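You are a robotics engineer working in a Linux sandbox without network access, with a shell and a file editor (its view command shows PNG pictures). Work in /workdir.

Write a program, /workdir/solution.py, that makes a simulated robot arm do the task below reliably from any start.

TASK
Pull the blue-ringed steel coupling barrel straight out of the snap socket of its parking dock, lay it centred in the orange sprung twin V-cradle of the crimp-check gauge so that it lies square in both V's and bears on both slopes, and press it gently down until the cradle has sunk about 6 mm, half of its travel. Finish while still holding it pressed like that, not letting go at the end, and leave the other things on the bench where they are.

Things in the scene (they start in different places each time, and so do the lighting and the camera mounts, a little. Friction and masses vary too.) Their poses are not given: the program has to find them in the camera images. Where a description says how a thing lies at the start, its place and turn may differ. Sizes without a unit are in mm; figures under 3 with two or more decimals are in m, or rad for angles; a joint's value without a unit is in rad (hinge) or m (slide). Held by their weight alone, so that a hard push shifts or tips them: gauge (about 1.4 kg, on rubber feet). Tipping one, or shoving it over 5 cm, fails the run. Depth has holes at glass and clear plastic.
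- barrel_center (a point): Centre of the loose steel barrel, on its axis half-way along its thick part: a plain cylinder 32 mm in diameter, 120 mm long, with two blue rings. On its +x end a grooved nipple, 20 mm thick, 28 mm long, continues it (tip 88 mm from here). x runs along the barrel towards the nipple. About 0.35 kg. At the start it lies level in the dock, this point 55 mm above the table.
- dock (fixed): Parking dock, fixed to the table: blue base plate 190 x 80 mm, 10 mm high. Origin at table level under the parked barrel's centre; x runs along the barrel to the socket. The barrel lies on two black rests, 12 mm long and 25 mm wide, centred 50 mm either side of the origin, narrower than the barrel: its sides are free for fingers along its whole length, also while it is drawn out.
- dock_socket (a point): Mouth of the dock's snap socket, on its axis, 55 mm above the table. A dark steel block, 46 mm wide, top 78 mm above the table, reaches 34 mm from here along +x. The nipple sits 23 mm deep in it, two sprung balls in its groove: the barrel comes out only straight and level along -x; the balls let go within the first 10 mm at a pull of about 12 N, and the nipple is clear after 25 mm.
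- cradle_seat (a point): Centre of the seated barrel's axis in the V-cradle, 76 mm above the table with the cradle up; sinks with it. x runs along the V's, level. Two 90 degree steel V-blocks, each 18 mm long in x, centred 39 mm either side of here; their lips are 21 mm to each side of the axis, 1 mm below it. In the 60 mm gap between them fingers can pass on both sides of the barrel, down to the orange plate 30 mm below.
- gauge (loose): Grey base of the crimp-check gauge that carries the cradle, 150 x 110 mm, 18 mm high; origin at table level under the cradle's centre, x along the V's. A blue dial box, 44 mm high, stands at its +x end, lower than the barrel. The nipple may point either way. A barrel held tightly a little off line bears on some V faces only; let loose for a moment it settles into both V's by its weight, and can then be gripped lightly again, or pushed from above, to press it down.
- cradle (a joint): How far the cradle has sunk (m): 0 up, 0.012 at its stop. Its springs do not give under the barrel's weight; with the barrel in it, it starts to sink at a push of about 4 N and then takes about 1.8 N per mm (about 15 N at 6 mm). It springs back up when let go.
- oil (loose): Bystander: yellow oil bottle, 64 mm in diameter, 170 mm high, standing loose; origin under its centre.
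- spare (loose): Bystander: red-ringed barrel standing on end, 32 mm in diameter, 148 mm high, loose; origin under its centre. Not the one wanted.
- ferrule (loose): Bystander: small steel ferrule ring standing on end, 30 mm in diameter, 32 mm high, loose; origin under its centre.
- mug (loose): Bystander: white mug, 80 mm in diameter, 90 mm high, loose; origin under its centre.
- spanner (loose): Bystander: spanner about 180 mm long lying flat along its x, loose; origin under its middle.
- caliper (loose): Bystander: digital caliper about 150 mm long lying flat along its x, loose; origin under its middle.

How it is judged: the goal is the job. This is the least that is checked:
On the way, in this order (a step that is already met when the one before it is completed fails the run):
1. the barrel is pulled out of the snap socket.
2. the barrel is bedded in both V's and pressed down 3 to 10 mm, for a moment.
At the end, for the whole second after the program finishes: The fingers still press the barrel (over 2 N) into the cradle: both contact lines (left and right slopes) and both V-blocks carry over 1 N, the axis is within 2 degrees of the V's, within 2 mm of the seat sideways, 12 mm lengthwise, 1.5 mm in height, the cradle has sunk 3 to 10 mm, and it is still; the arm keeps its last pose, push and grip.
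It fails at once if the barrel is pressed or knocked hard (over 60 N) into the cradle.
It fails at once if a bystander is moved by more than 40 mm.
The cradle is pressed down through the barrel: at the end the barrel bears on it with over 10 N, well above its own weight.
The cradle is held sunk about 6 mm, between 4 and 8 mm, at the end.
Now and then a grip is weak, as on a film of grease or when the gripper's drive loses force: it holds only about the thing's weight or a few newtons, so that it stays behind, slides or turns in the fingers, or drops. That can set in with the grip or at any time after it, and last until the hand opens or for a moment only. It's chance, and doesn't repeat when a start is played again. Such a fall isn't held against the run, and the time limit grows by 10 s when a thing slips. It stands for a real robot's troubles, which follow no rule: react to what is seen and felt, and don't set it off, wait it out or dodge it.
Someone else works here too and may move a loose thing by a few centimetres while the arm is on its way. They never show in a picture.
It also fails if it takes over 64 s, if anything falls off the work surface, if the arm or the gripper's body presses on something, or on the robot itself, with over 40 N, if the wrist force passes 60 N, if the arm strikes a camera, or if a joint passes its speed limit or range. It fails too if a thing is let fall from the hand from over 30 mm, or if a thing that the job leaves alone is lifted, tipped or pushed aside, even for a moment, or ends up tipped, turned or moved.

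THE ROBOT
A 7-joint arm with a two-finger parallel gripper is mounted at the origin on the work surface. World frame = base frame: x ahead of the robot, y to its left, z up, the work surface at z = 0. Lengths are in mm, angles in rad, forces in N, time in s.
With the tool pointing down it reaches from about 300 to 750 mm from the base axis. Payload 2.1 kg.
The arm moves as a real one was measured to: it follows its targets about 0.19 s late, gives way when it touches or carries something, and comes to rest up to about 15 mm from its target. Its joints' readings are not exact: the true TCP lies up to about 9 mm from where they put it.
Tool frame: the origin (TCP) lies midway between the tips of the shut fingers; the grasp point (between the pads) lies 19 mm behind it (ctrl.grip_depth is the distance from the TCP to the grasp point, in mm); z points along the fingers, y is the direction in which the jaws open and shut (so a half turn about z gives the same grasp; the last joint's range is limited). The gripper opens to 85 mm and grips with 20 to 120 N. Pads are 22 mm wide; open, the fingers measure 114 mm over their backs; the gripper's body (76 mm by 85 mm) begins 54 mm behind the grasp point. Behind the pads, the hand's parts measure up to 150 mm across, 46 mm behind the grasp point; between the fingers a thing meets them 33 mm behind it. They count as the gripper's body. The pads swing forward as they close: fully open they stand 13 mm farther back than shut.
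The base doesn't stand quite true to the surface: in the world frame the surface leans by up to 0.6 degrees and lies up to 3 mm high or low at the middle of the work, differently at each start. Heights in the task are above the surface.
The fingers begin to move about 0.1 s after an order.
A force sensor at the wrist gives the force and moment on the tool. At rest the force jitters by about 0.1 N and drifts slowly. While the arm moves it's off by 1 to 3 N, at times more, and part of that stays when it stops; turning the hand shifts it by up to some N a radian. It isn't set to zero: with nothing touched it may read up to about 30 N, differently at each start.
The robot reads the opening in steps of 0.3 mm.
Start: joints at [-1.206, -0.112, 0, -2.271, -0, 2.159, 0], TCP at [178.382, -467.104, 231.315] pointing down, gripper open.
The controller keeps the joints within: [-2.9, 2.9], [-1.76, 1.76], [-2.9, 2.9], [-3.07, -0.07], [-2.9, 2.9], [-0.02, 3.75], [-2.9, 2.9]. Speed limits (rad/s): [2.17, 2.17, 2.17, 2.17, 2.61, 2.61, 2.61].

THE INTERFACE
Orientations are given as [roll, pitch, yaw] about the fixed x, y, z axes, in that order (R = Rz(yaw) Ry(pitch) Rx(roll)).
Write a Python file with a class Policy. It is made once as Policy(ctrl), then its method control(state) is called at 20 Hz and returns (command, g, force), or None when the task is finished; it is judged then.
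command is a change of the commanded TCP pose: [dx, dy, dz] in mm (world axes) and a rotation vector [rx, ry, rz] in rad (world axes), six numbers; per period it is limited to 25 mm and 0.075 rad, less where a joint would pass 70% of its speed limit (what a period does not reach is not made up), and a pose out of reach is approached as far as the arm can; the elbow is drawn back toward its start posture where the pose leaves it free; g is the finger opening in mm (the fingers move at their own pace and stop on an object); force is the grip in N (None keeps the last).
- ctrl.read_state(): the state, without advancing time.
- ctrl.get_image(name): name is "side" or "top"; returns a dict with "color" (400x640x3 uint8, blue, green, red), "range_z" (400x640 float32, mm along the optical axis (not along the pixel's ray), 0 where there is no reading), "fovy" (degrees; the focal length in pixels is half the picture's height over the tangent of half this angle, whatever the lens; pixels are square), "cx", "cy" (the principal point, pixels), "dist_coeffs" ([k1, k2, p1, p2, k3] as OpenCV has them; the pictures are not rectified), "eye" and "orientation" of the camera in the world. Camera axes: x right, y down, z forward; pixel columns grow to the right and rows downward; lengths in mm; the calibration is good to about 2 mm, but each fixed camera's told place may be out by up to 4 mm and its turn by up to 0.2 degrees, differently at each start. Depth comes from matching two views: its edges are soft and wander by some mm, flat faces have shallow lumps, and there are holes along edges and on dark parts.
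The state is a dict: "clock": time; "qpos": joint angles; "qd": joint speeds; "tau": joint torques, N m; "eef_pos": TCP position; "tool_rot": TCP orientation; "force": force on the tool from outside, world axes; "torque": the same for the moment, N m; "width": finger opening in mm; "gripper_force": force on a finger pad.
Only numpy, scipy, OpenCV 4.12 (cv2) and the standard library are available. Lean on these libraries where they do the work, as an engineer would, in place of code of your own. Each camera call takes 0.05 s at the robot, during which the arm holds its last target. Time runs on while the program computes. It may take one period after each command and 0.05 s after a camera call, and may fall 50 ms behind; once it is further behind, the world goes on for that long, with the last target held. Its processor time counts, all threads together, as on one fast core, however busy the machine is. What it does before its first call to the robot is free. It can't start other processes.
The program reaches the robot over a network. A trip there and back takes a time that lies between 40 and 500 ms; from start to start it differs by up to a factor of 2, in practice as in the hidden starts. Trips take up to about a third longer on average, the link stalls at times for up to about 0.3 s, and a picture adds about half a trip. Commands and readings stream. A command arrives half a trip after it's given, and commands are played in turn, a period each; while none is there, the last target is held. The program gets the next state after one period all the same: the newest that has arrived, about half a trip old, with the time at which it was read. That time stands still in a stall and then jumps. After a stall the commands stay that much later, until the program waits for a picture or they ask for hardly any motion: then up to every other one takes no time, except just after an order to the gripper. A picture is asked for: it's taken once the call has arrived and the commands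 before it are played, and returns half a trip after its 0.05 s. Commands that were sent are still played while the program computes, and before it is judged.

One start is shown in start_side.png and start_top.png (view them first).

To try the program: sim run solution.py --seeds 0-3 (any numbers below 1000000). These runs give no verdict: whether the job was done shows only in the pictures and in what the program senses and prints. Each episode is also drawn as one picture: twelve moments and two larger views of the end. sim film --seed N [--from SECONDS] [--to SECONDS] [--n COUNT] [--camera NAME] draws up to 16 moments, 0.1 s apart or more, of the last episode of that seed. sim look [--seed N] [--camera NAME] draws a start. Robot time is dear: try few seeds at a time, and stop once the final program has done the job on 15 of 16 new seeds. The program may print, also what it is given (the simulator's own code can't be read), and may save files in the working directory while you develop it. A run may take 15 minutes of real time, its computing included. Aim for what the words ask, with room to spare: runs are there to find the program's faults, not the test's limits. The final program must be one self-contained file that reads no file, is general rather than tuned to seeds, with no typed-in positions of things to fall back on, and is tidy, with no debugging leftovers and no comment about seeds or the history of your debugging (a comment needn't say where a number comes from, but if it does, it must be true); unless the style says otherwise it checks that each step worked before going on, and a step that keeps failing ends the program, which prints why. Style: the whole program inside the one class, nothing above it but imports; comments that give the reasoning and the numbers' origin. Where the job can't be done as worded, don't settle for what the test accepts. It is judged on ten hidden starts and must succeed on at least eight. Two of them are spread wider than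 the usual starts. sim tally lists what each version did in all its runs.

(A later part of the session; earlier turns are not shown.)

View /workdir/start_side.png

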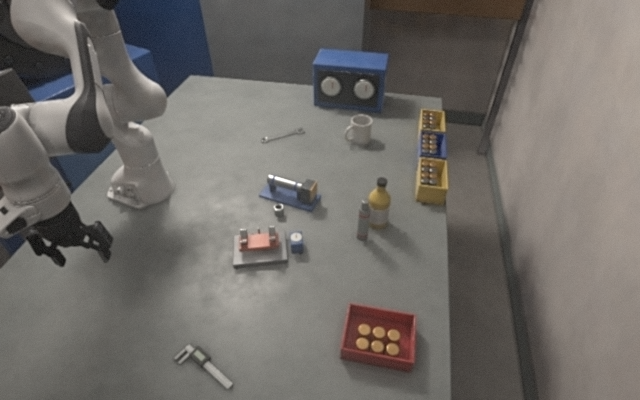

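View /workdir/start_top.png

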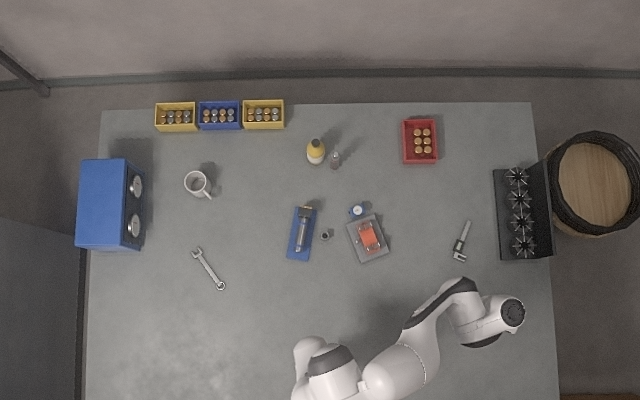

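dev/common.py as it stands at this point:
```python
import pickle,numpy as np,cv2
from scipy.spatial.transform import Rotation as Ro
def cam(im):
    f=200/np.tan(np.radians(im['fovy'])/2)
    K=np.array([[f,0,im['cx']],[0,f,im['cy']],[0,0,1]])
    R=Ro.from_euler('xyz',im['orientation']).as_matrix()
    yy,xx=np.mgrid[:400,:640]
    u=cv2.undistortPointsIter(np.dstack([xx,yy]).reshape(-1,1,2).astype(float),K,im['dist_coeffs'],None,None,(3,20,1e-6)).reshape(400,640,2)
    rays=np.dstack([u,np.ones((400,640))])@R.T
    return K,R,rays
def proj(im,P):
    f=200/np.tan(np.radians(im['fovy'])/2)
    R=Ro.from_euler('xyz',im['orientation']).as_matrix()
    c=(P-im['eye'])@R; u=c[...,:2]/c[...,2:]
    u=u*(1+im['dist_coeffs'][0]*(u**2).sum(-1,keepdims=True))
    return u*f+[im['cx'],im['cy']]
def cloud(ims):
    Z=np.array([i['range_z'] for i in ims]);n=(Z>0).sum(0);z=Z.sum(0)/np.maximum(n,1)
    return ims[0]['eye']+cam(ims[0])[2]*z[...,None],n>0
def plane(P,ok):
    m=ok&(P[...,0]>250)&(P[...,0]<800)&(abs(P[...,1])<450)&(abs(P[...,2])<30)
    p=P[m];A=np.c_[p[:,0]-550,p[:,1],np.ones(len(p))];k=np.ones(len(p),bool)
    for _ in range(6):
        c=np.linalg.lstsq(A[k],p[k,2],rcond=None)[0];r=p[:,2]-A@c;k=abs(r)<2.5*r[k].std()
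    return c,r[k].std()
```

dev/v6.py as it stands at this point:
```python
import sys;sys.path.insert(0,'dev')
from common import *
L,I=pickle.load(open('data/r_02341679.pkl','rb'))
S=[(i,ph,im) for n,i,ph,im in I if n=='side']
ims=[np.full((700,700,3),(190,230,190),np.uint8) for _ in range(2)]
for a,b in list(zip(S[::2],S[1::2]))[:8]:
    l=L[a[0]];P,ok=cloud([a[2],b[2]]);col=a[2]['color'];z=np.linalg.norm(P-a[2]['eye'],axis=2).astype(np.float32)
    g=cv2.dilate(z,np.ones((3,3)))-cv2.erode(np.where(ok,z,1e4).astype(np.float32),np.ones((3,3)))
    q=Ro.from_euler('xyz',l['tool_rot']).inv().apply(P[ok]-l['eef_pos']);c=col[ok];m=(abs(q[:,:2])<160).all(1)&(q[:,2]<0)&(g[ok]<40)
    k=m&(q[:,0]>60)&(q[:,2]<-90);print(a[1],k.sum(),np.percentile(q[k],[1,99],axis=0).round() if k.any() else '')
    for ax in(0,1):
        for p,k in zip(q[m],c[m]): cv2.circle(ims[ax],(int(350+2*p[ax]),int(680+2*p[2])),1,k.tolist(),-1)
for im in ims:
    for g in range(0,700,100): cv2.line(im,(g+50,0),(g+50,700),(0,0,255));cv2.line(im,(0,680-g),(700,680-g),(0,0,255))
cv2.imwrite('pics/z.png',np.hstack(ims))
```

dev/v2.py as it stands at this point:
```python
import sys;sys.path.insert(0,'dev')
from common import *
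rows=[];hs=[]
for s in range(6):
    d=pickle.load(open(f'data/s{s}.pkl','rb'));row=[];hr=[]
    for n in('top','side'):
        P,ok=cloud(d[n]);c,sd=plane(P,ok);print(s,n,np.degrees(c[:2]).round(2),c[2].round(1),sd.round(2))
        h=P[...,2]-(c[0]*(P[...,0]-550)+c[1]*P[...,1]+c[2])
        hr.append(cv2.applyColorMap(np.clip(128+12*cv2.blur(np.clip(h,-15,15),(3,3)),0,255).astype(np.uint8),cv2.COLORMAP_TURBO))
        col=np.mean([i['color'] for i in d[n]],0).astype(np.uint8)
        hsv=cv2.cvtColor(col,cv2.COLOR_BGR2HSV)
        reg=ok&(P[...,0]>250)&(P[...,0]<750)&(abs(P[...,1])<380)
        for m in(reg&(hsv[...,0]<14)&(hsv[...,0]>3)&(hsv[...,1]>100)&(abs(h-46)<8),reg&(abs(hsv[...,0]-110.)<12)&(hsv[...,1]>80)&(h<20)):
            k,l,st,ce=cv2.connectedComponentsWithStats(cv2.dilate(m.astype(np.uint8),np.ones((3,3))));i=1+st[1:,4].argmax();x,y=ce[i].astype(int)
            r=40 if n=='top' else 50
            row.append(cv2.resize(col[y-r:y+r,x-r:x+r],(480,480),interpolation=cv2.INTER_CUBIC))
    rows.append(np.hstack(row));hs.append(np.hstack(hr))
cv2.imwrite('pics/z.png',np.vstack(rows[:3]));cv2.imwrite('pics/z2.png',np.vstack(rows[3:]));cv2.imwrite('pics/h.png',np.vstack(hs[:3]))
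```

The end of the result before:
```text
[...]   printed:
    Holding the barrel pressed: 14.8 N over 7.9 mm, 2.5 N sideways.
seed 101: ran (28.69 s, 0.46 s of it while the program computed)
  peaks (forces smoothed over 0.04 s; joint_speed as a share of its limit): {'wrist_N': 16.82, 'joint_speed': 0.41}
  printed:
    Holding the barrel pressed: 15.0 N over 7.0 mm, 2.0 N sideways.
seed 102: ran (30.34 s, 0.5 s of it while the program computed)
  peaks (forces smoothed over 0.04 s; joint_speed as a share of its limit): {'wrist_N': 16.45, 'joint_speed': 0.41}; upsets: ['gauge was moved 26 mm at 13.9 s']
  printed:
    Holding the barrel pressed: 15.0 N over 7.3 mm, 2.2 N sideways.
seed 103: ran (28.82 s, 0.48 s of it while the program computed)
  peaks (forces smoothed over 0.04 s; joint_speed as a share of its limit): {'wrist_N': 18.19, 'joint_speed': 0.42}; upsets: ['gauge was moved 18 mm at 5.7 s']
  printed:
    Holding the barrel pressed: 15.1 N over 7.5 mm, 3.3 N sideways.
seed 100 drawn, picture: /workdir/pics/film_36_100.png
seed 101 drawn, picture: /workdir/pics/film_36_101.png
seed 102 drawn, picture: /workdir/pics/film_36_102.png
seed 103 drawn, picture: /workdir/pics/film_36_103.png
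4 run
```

```bash
cd /workdir; sim run solution.py --seeds 104-109 | grep -v printed
```

View /workdir/pics/film_36_103.png

```text
seed 104: ran (30.99 s, 0.53 s of it while the program computed)
  peaks (forces smoothed over 0.04 s; joint_speed as a share of its limit): {'wrist_N': 16.77, 'joint_speed': 0.51}
    At 8.0 s the grip is weak (7 N).
    Holding the barrel pressed: 14.9 N over 6.6 mm, 2.4 N sideways.
seed 105: ran (29.61 s, 0.55 s of it while the program computed)
  peaks (forces smoothed over 0.04 s; joint_speed as a share of its limit): {'wrist_N': 19.09, 'joint_speed': 0.35}; upsets: ['gauge was moved 29 mm at 13.7 s']
    Holding the barrel pressed: 14.9 N over 7.1 mm, 2.5 N sideways.
seed 106: ran (29.35 s, 0.41 s of it while the program computed)
  peaks (forces smoothed over 0.04 s; joint_speed as a share of its limit): {'wrist_N': 20.79, 'joint_speed': 0.4}
    Holding the barrel pressed: 15.0 N over 7.1 mm, 2.5 N sideways.
seed 107: ran (28.39 s, 0.36 s of it while the program computed)
  peaks (forces smoothed over 0.04 s; joint_speed as a share of its limit): {'wrist_N': 17.85, 'joint_speed': 0.45}
    Holding the barrel pressed: 14.9 N over 7.7 mm, 2.1 N sideways.
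seed 108: ran (27.93 s, 0.48 s of it while the program computed)
  peaks (forces smoothed over 0.04 s; joint_speed as a share of its limit): {'wrist_N': 18.32, 'joint_speed': 0.57}; upsets: ['gauge was moved 27 mm at 2.1 s']
    Holding the barrel pressed: 14.5 N over 6.9 mm, 2.7 N sideways.
seed 109: ran (25.81 s, 0.32 s of it while the program computed)
  peaks (forces smoothed over 0.04 s; joint_speed as a share of its limit): {'wrist_N': 20.02, 'joint_speed': 0.27}
    Holding the barrel pressed: 15.0 N over 6.5 mm, 3.3 N sideways.
seed 104 drawn, picture: /workdir/pics/film_42_104.png
seed 105 drawn, picture: /workdir/pics/film_42_105.png
seed 106 drawn, picture: /workdir/pics/film_42_106.png
seed 107 drawn, picture: /workdir/pics/film_42_107.png
seed 108 drawn, picture: /workdir/pics/film_42_108.png
seed 109 drawn, picture: /workdir/pics/film_42_109.png
6 run
```

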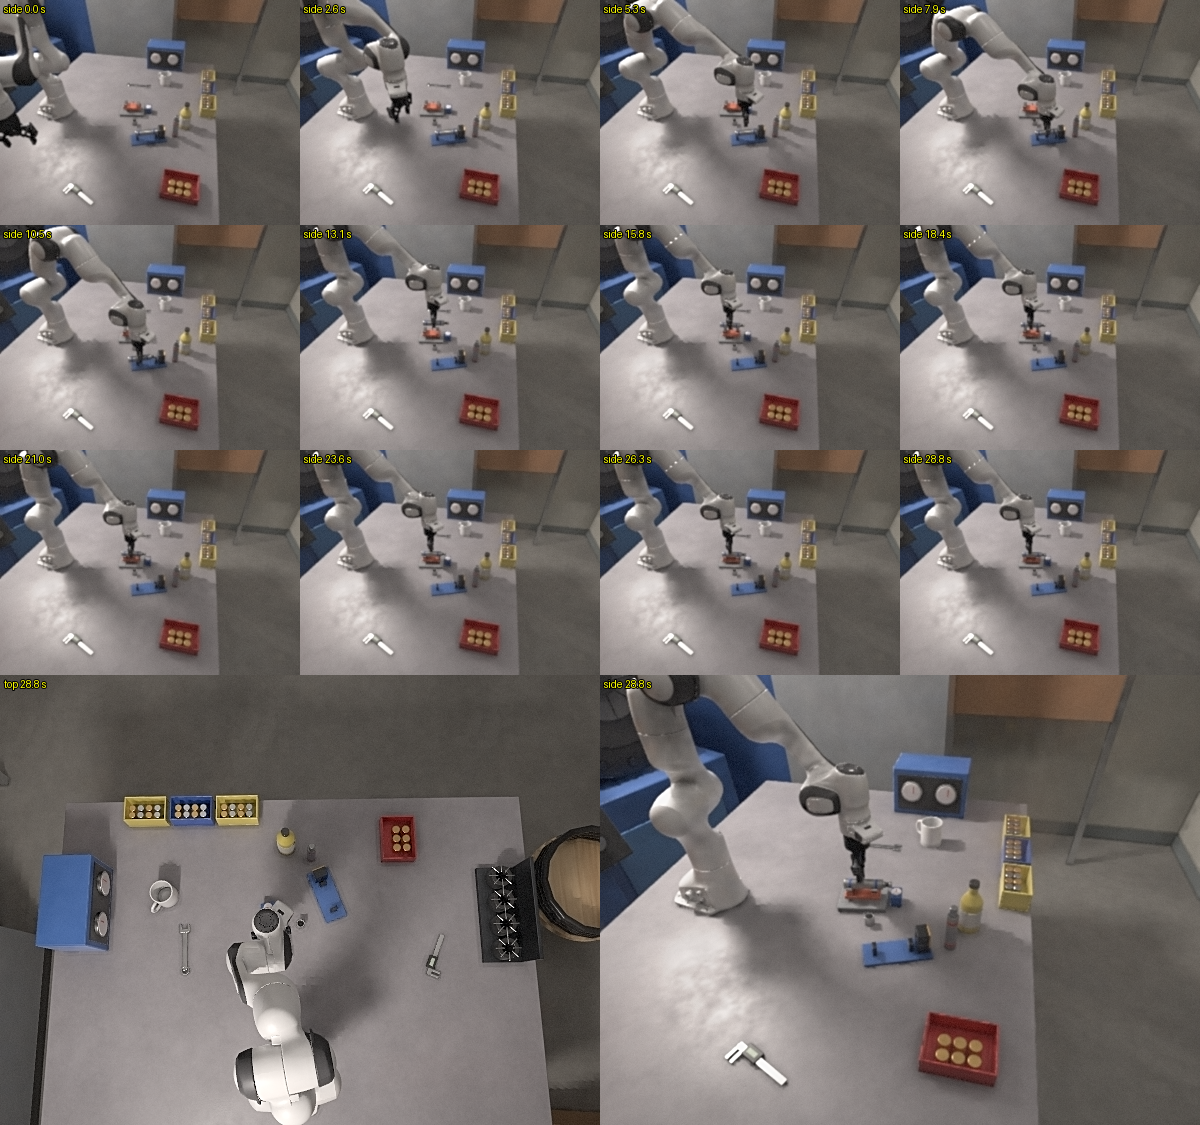

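```bash
cd /workdir; sim run solution.py --seeds 110-115 | grep -v -e printed -e drawn; python3 - <<'E'
import cv2,glob,numpy as np
T=[]
for s in range(100,116):
    im=cv2.imread(glob.glob(f'pics/film_*_{s}.png')[0])[675+120:675+370,600+170:600+450];im=cv2.resize(im,None,fx=1.7,fy=1.7,interpolation=cv2.INTER_CUBIC);cv2.putText(im,str(s),(5,415),0,.7,(0,255,255),2);T.append(im)
cv2.imwrite('pics/z.png',np.vstack([np.hstack(T[i:i+4]) for i in range(0,16,4)]))
E
sim tally | tail -30
```

View /workdir/pics/z.png

```text
seed 110: ran (26.44 s, 0.42 s of it while the program computed)
  peaks (forces smoothed over 0.04 s; joint_speed as a share of its limit): {'wrist_N': 16.48, 'joint_speed': 0.58}
    Holding the barrel pressed: 14.6 N over 6.7 mm, 0.4 N sideways.
seed 111: ran (35.01 s, 0.54 s of it while the program computed)
  peaks (forces smoothed over 0.04 s; joint_speed as a share of its limit): {'wrist_N': 16.72, 'joint_speed': 0.5}
    At 12.4 s the barrel stayed in the socket (pull 16 N).
    Holding the barrel pressed: 14.8 N over 7.1 mm, 2.2 N sideways.
seed 112: ran (27.31 s, 0.33 s of it while the program computed)
  peaks (forces smoothed over 0.04 s; joint_speed as a share of its limit): {'wrist_N': 17.13, 'joint_speed': 0.42}
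    Holding the barrel pressed: 14.9 N over 6.4 mm, 2.7 N sideways.
seed 113: ran (26.68 s, 0.58 s of it while the program computed)
  peaks (forces smoothed over 0.04 s; joint_speed as a share of its limit): {'wrist_N': 18.99, 'joint_speed': 0.32}
    Holding the barrel pressed: 15.3 N over 7.1 mm, 2.9 N sideways.
seed 114: ran (25.45 s, 0.28 s of it while the program computed)
  peaks (forces smoothed over 0.04 s; joint_speed as a share of its limit): {'wrist_N': 15.96, 'joint_speed': 0.4}
    Holding the barrel pressed: 15.1 N over 6.4 mm, 3.1 N sideways.
seed 115: ran (26.37 s, 0.29 s of it while the program computed)
  peaks (forces smoothed over 0.04 s; joint_speed as a share of its limit): {'wrist_N': 16.36, 'joint_speed': 0.49}
    Holding the barrel pressed: 15.1 N over 6.8 mm, 3.6 N sideways.
6 run
versions 1-1: 6 runs
version 2, dev/t.py: 1 runs, on seeds 0; peak wrist force 28 N, highest fall 0 mm, largest shift of a thing to be left alone 0 mm
version 3, dev/t.py: 3 runs, on seeds 0-2; peak wrist force 0 N, highest fall 0 mm, largest shift of a thing to be left alone 0 mm
version 4, dev/t.py: 2 runs, on seeds 0-1; peak wrist force 18 N, highest fall 0 mm, largest shift of a thing to be left alone 0 mm
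version 5, dev/t.py: 6 runs, on seeds 2-7; peak wrist force 19 N, highest fall 1 mm, largest shift of a thing to be left alone 0 mm
version 6, dev/t.py: 4 runs, on seeds 8-11; peak wrist force 17 N, highest fall 0 mm, largest shift of a thing to be left alone 0 mm
version 7, dev/td.py: 2 runs, on seeds 12-13; peak wrist force 19 N, highest fall 102 mm, largest shift of a thing to be left alone 0 mm
version 8, dev/td.py: 2 runs, on seeds 13-14; peak wrist force 19 N, highest fall 80 mm, largest shift of a thing to be left alone 57 mm
version 9, dev/te.py: 1 runs, on seeds 15; peak wrist force 16 N, highest fall 21 mm, largest shift of a thing to be left alone 0 mm
version 10, dev/ts.py: 2 runs, on seeds 16-17; peak wrist force 41 N, highest fall 0 mm, largest shift of a thing to be left alone 0 mm
version 11, dev/to.py: 1 runs, on seeds 18; peak wrist force 46 N, highest fall 0 mm, largest shift of a thing to be left alone 0 mm
version 12, dev/tt.py: 2 runs, on seeds 19-20; peak wrist force 18 N, highest fall 0 mm, largest shift of a thing to be left alone 0 mm
version 13, solution.py as it stands: 16 runs, on seeds 100-115; peak wrist force 21 N, highest fall 0 mm, largest shift of a thing to be left alone 0 mm
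```

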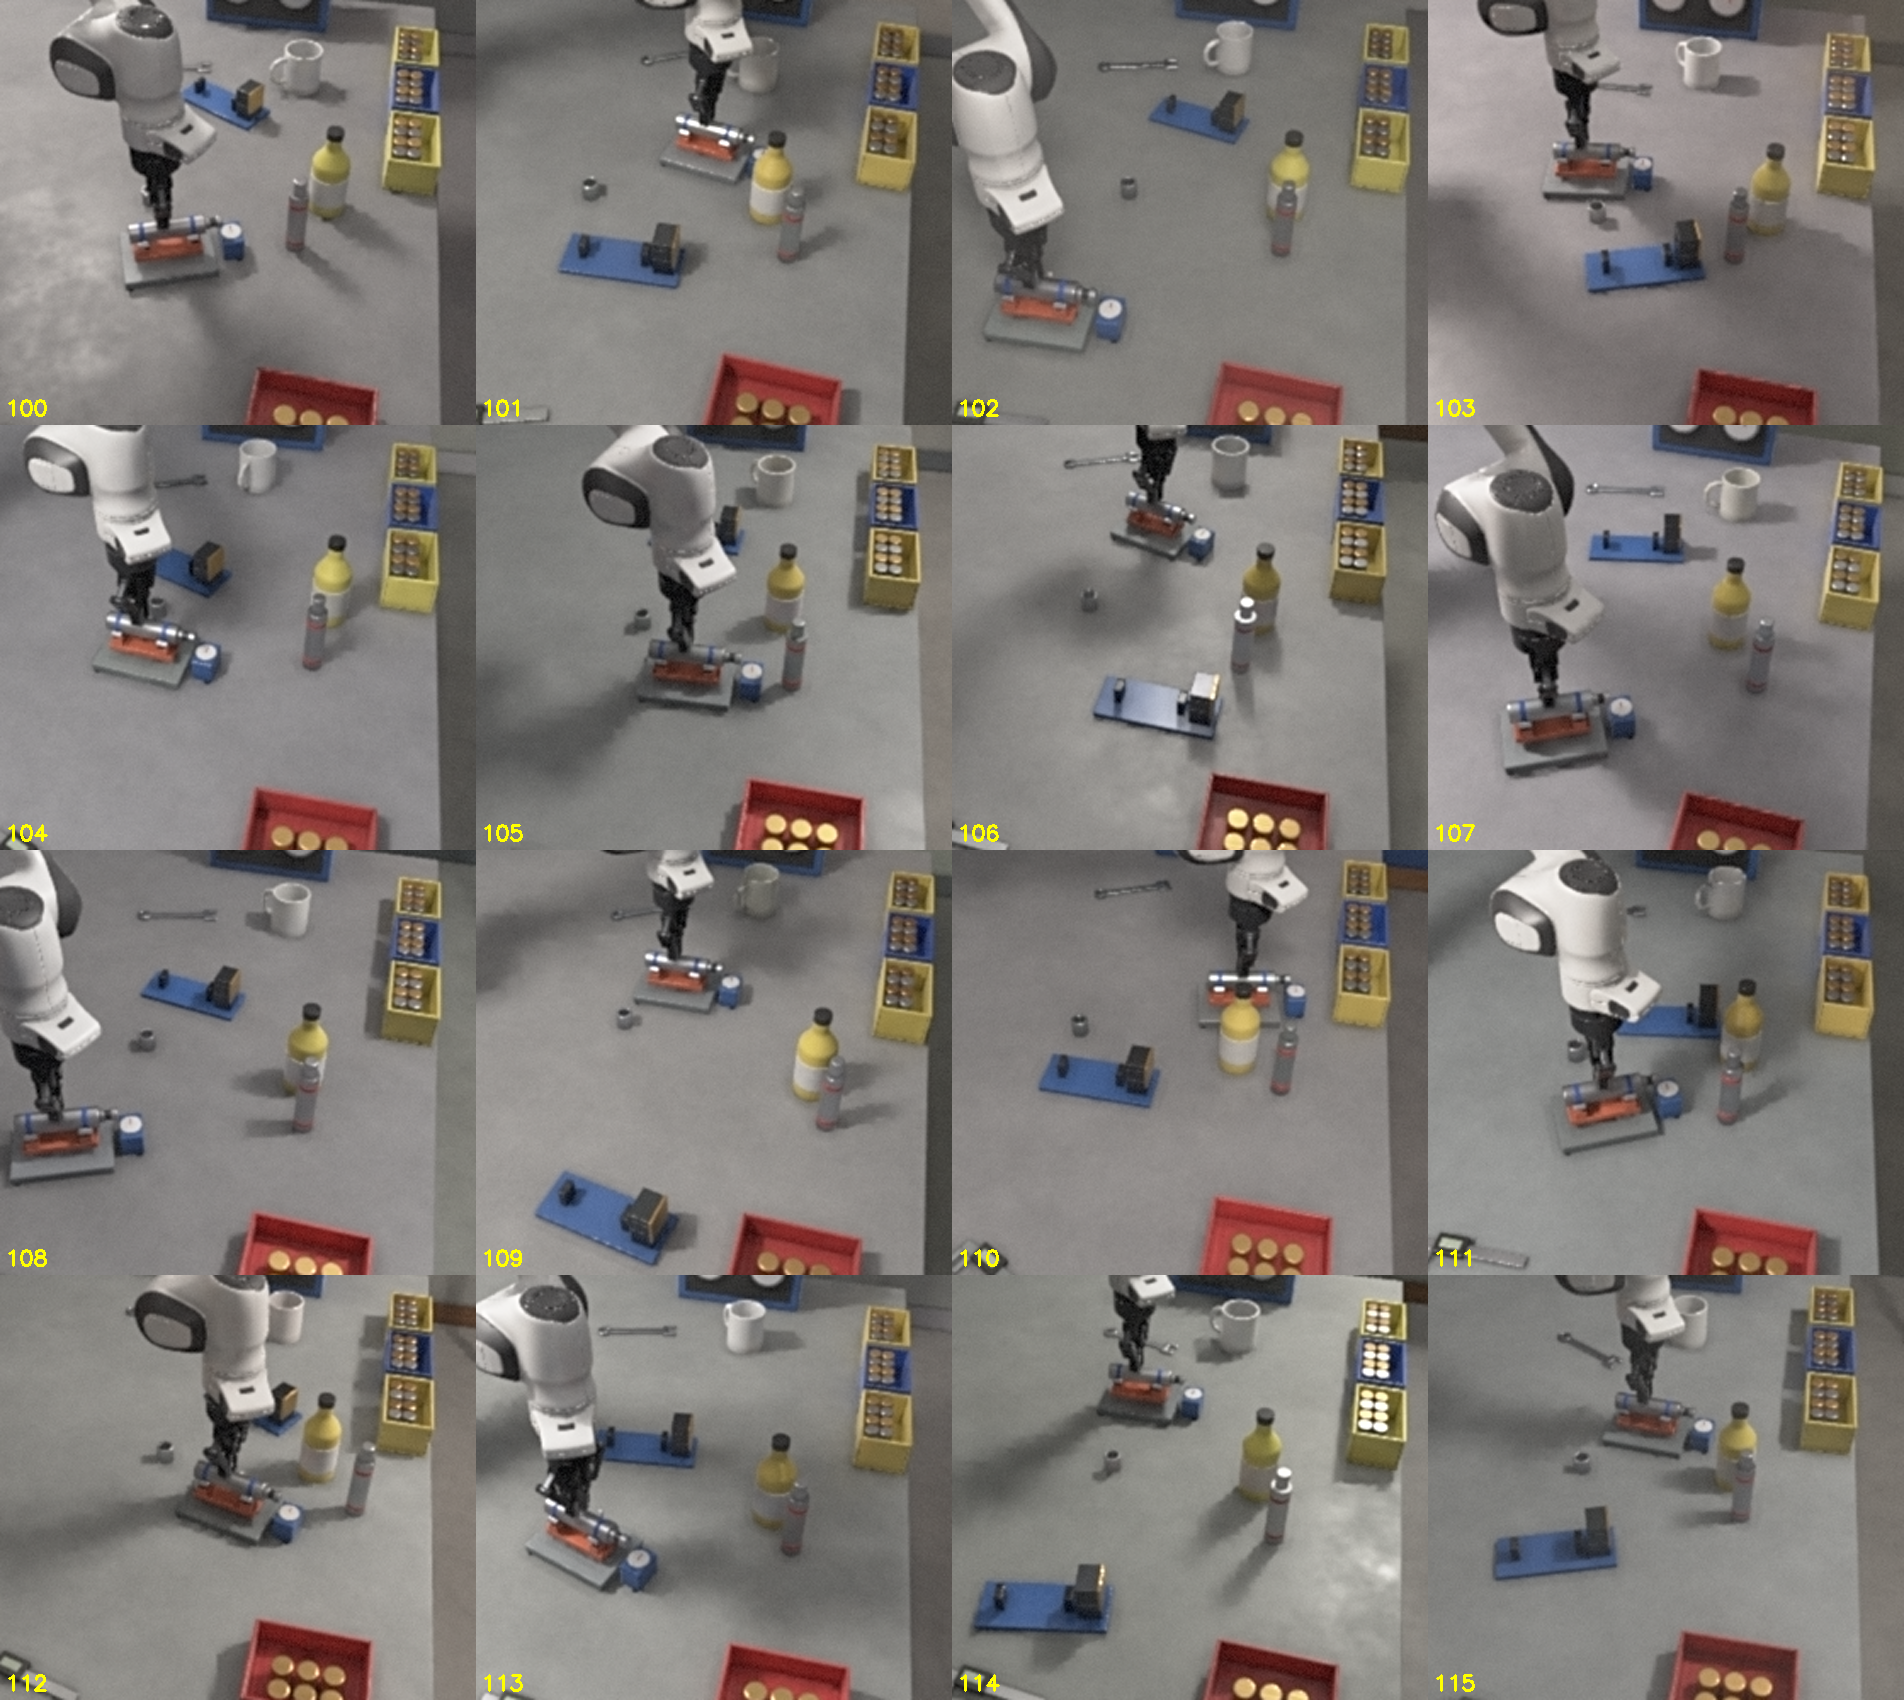

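```bash
cd /workdir; p=$(sim film --seed 14 --from 12.0 --to 13.1 --n 6 --camera side | grep -o '/workdir.*png'); cp $p pics/z.png; python3 - <<'E'
import sys;sys.path.insert(0,'dev')
from common import *
R=[]
for k in('02625674','02409789'):
    L,I=pickle.load(open(f'data/r_{k}.pkl','rb'));S=[(L[min(i,len(L)-1)]['clock'],im['color']) for n,i,_,im in I if n=='side'];T=[]
    for t in(0,14.2,50):
        c,im=min(S,key=lambda s:abs(s[0]-t));im=cv2.resize(im[100:300,200:440],None,fx=2.2,fy=2.2);cv2.putText(im,'%s %.1f'%(k,c),(5,20),0,.6,(0,255,255));T.append(im)
    R.append(np.hstack(T))
cv2.imwrite('pics/z2.png',np.vstack(R))
E
```

View /workdir/pics/z2.png

View /workdir/pics/z.png

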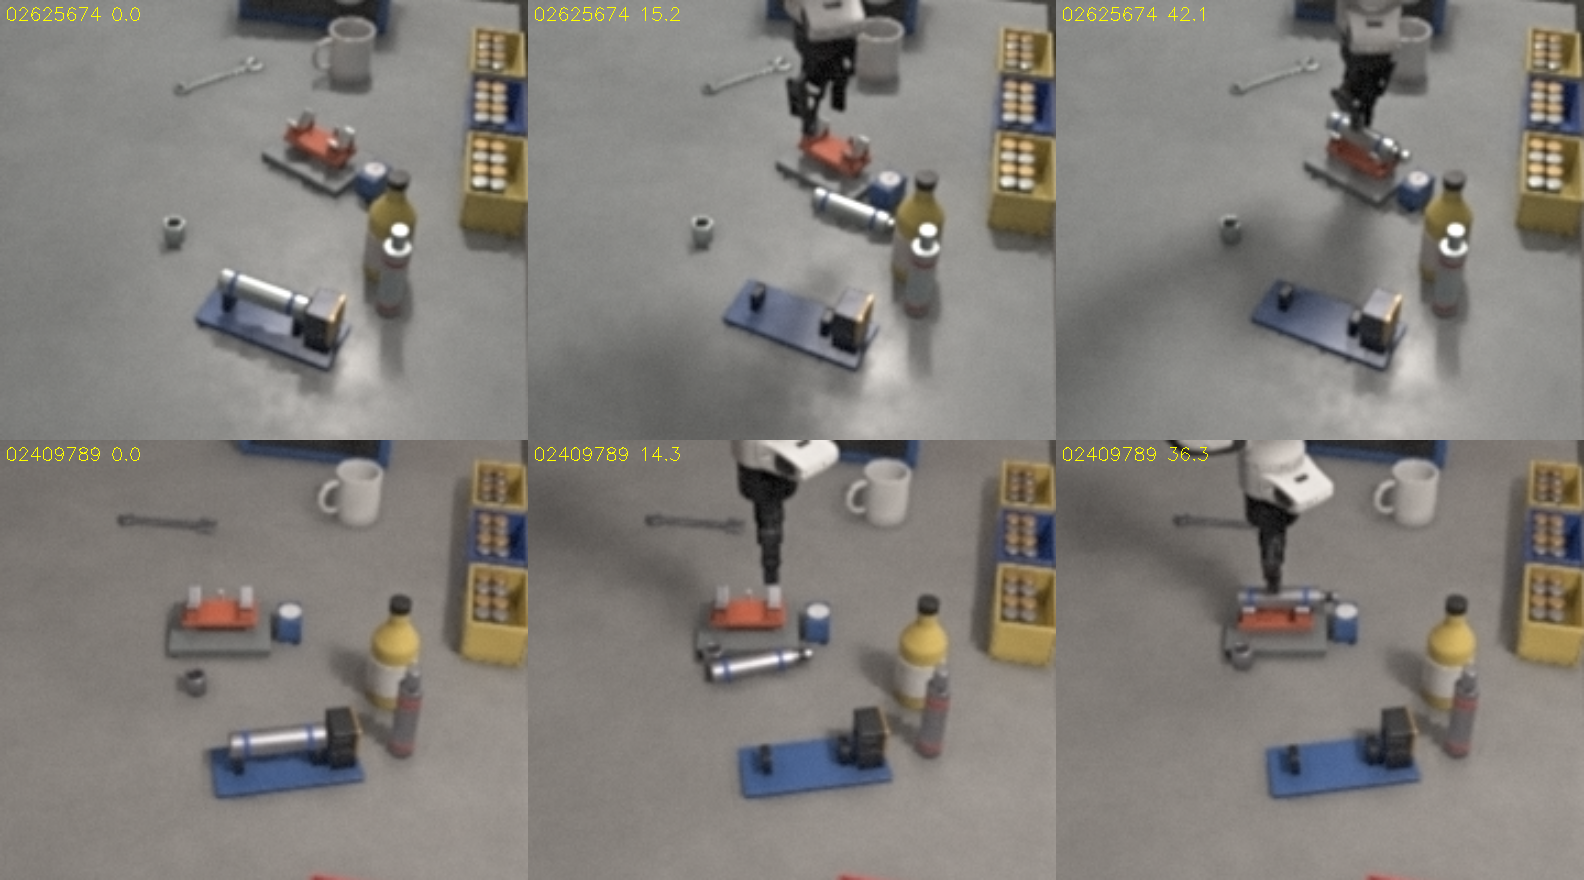

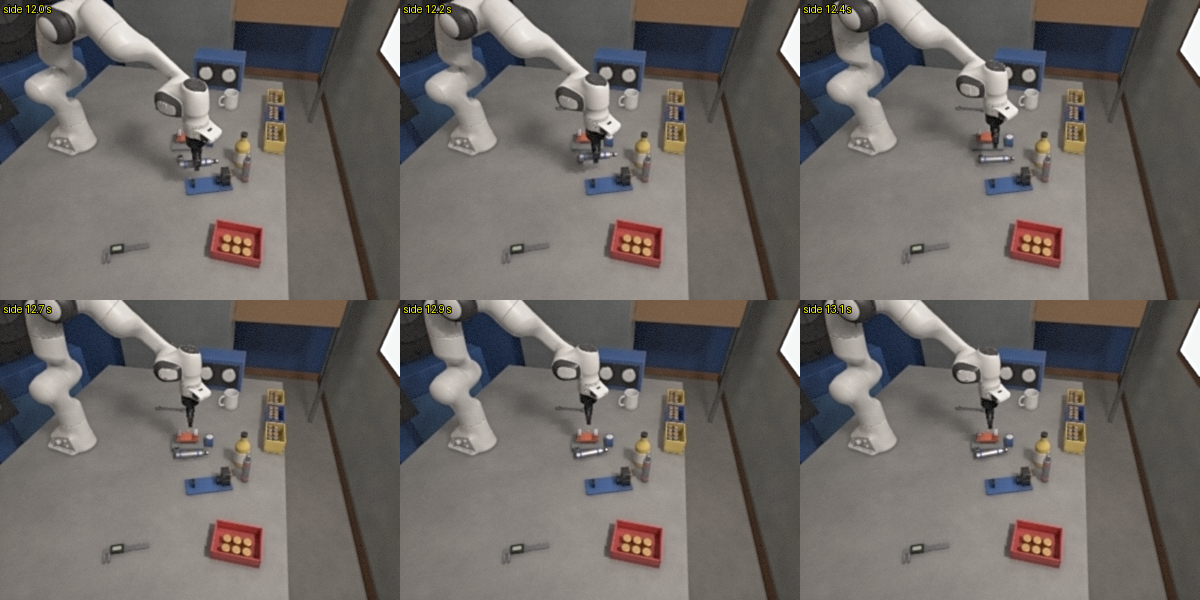

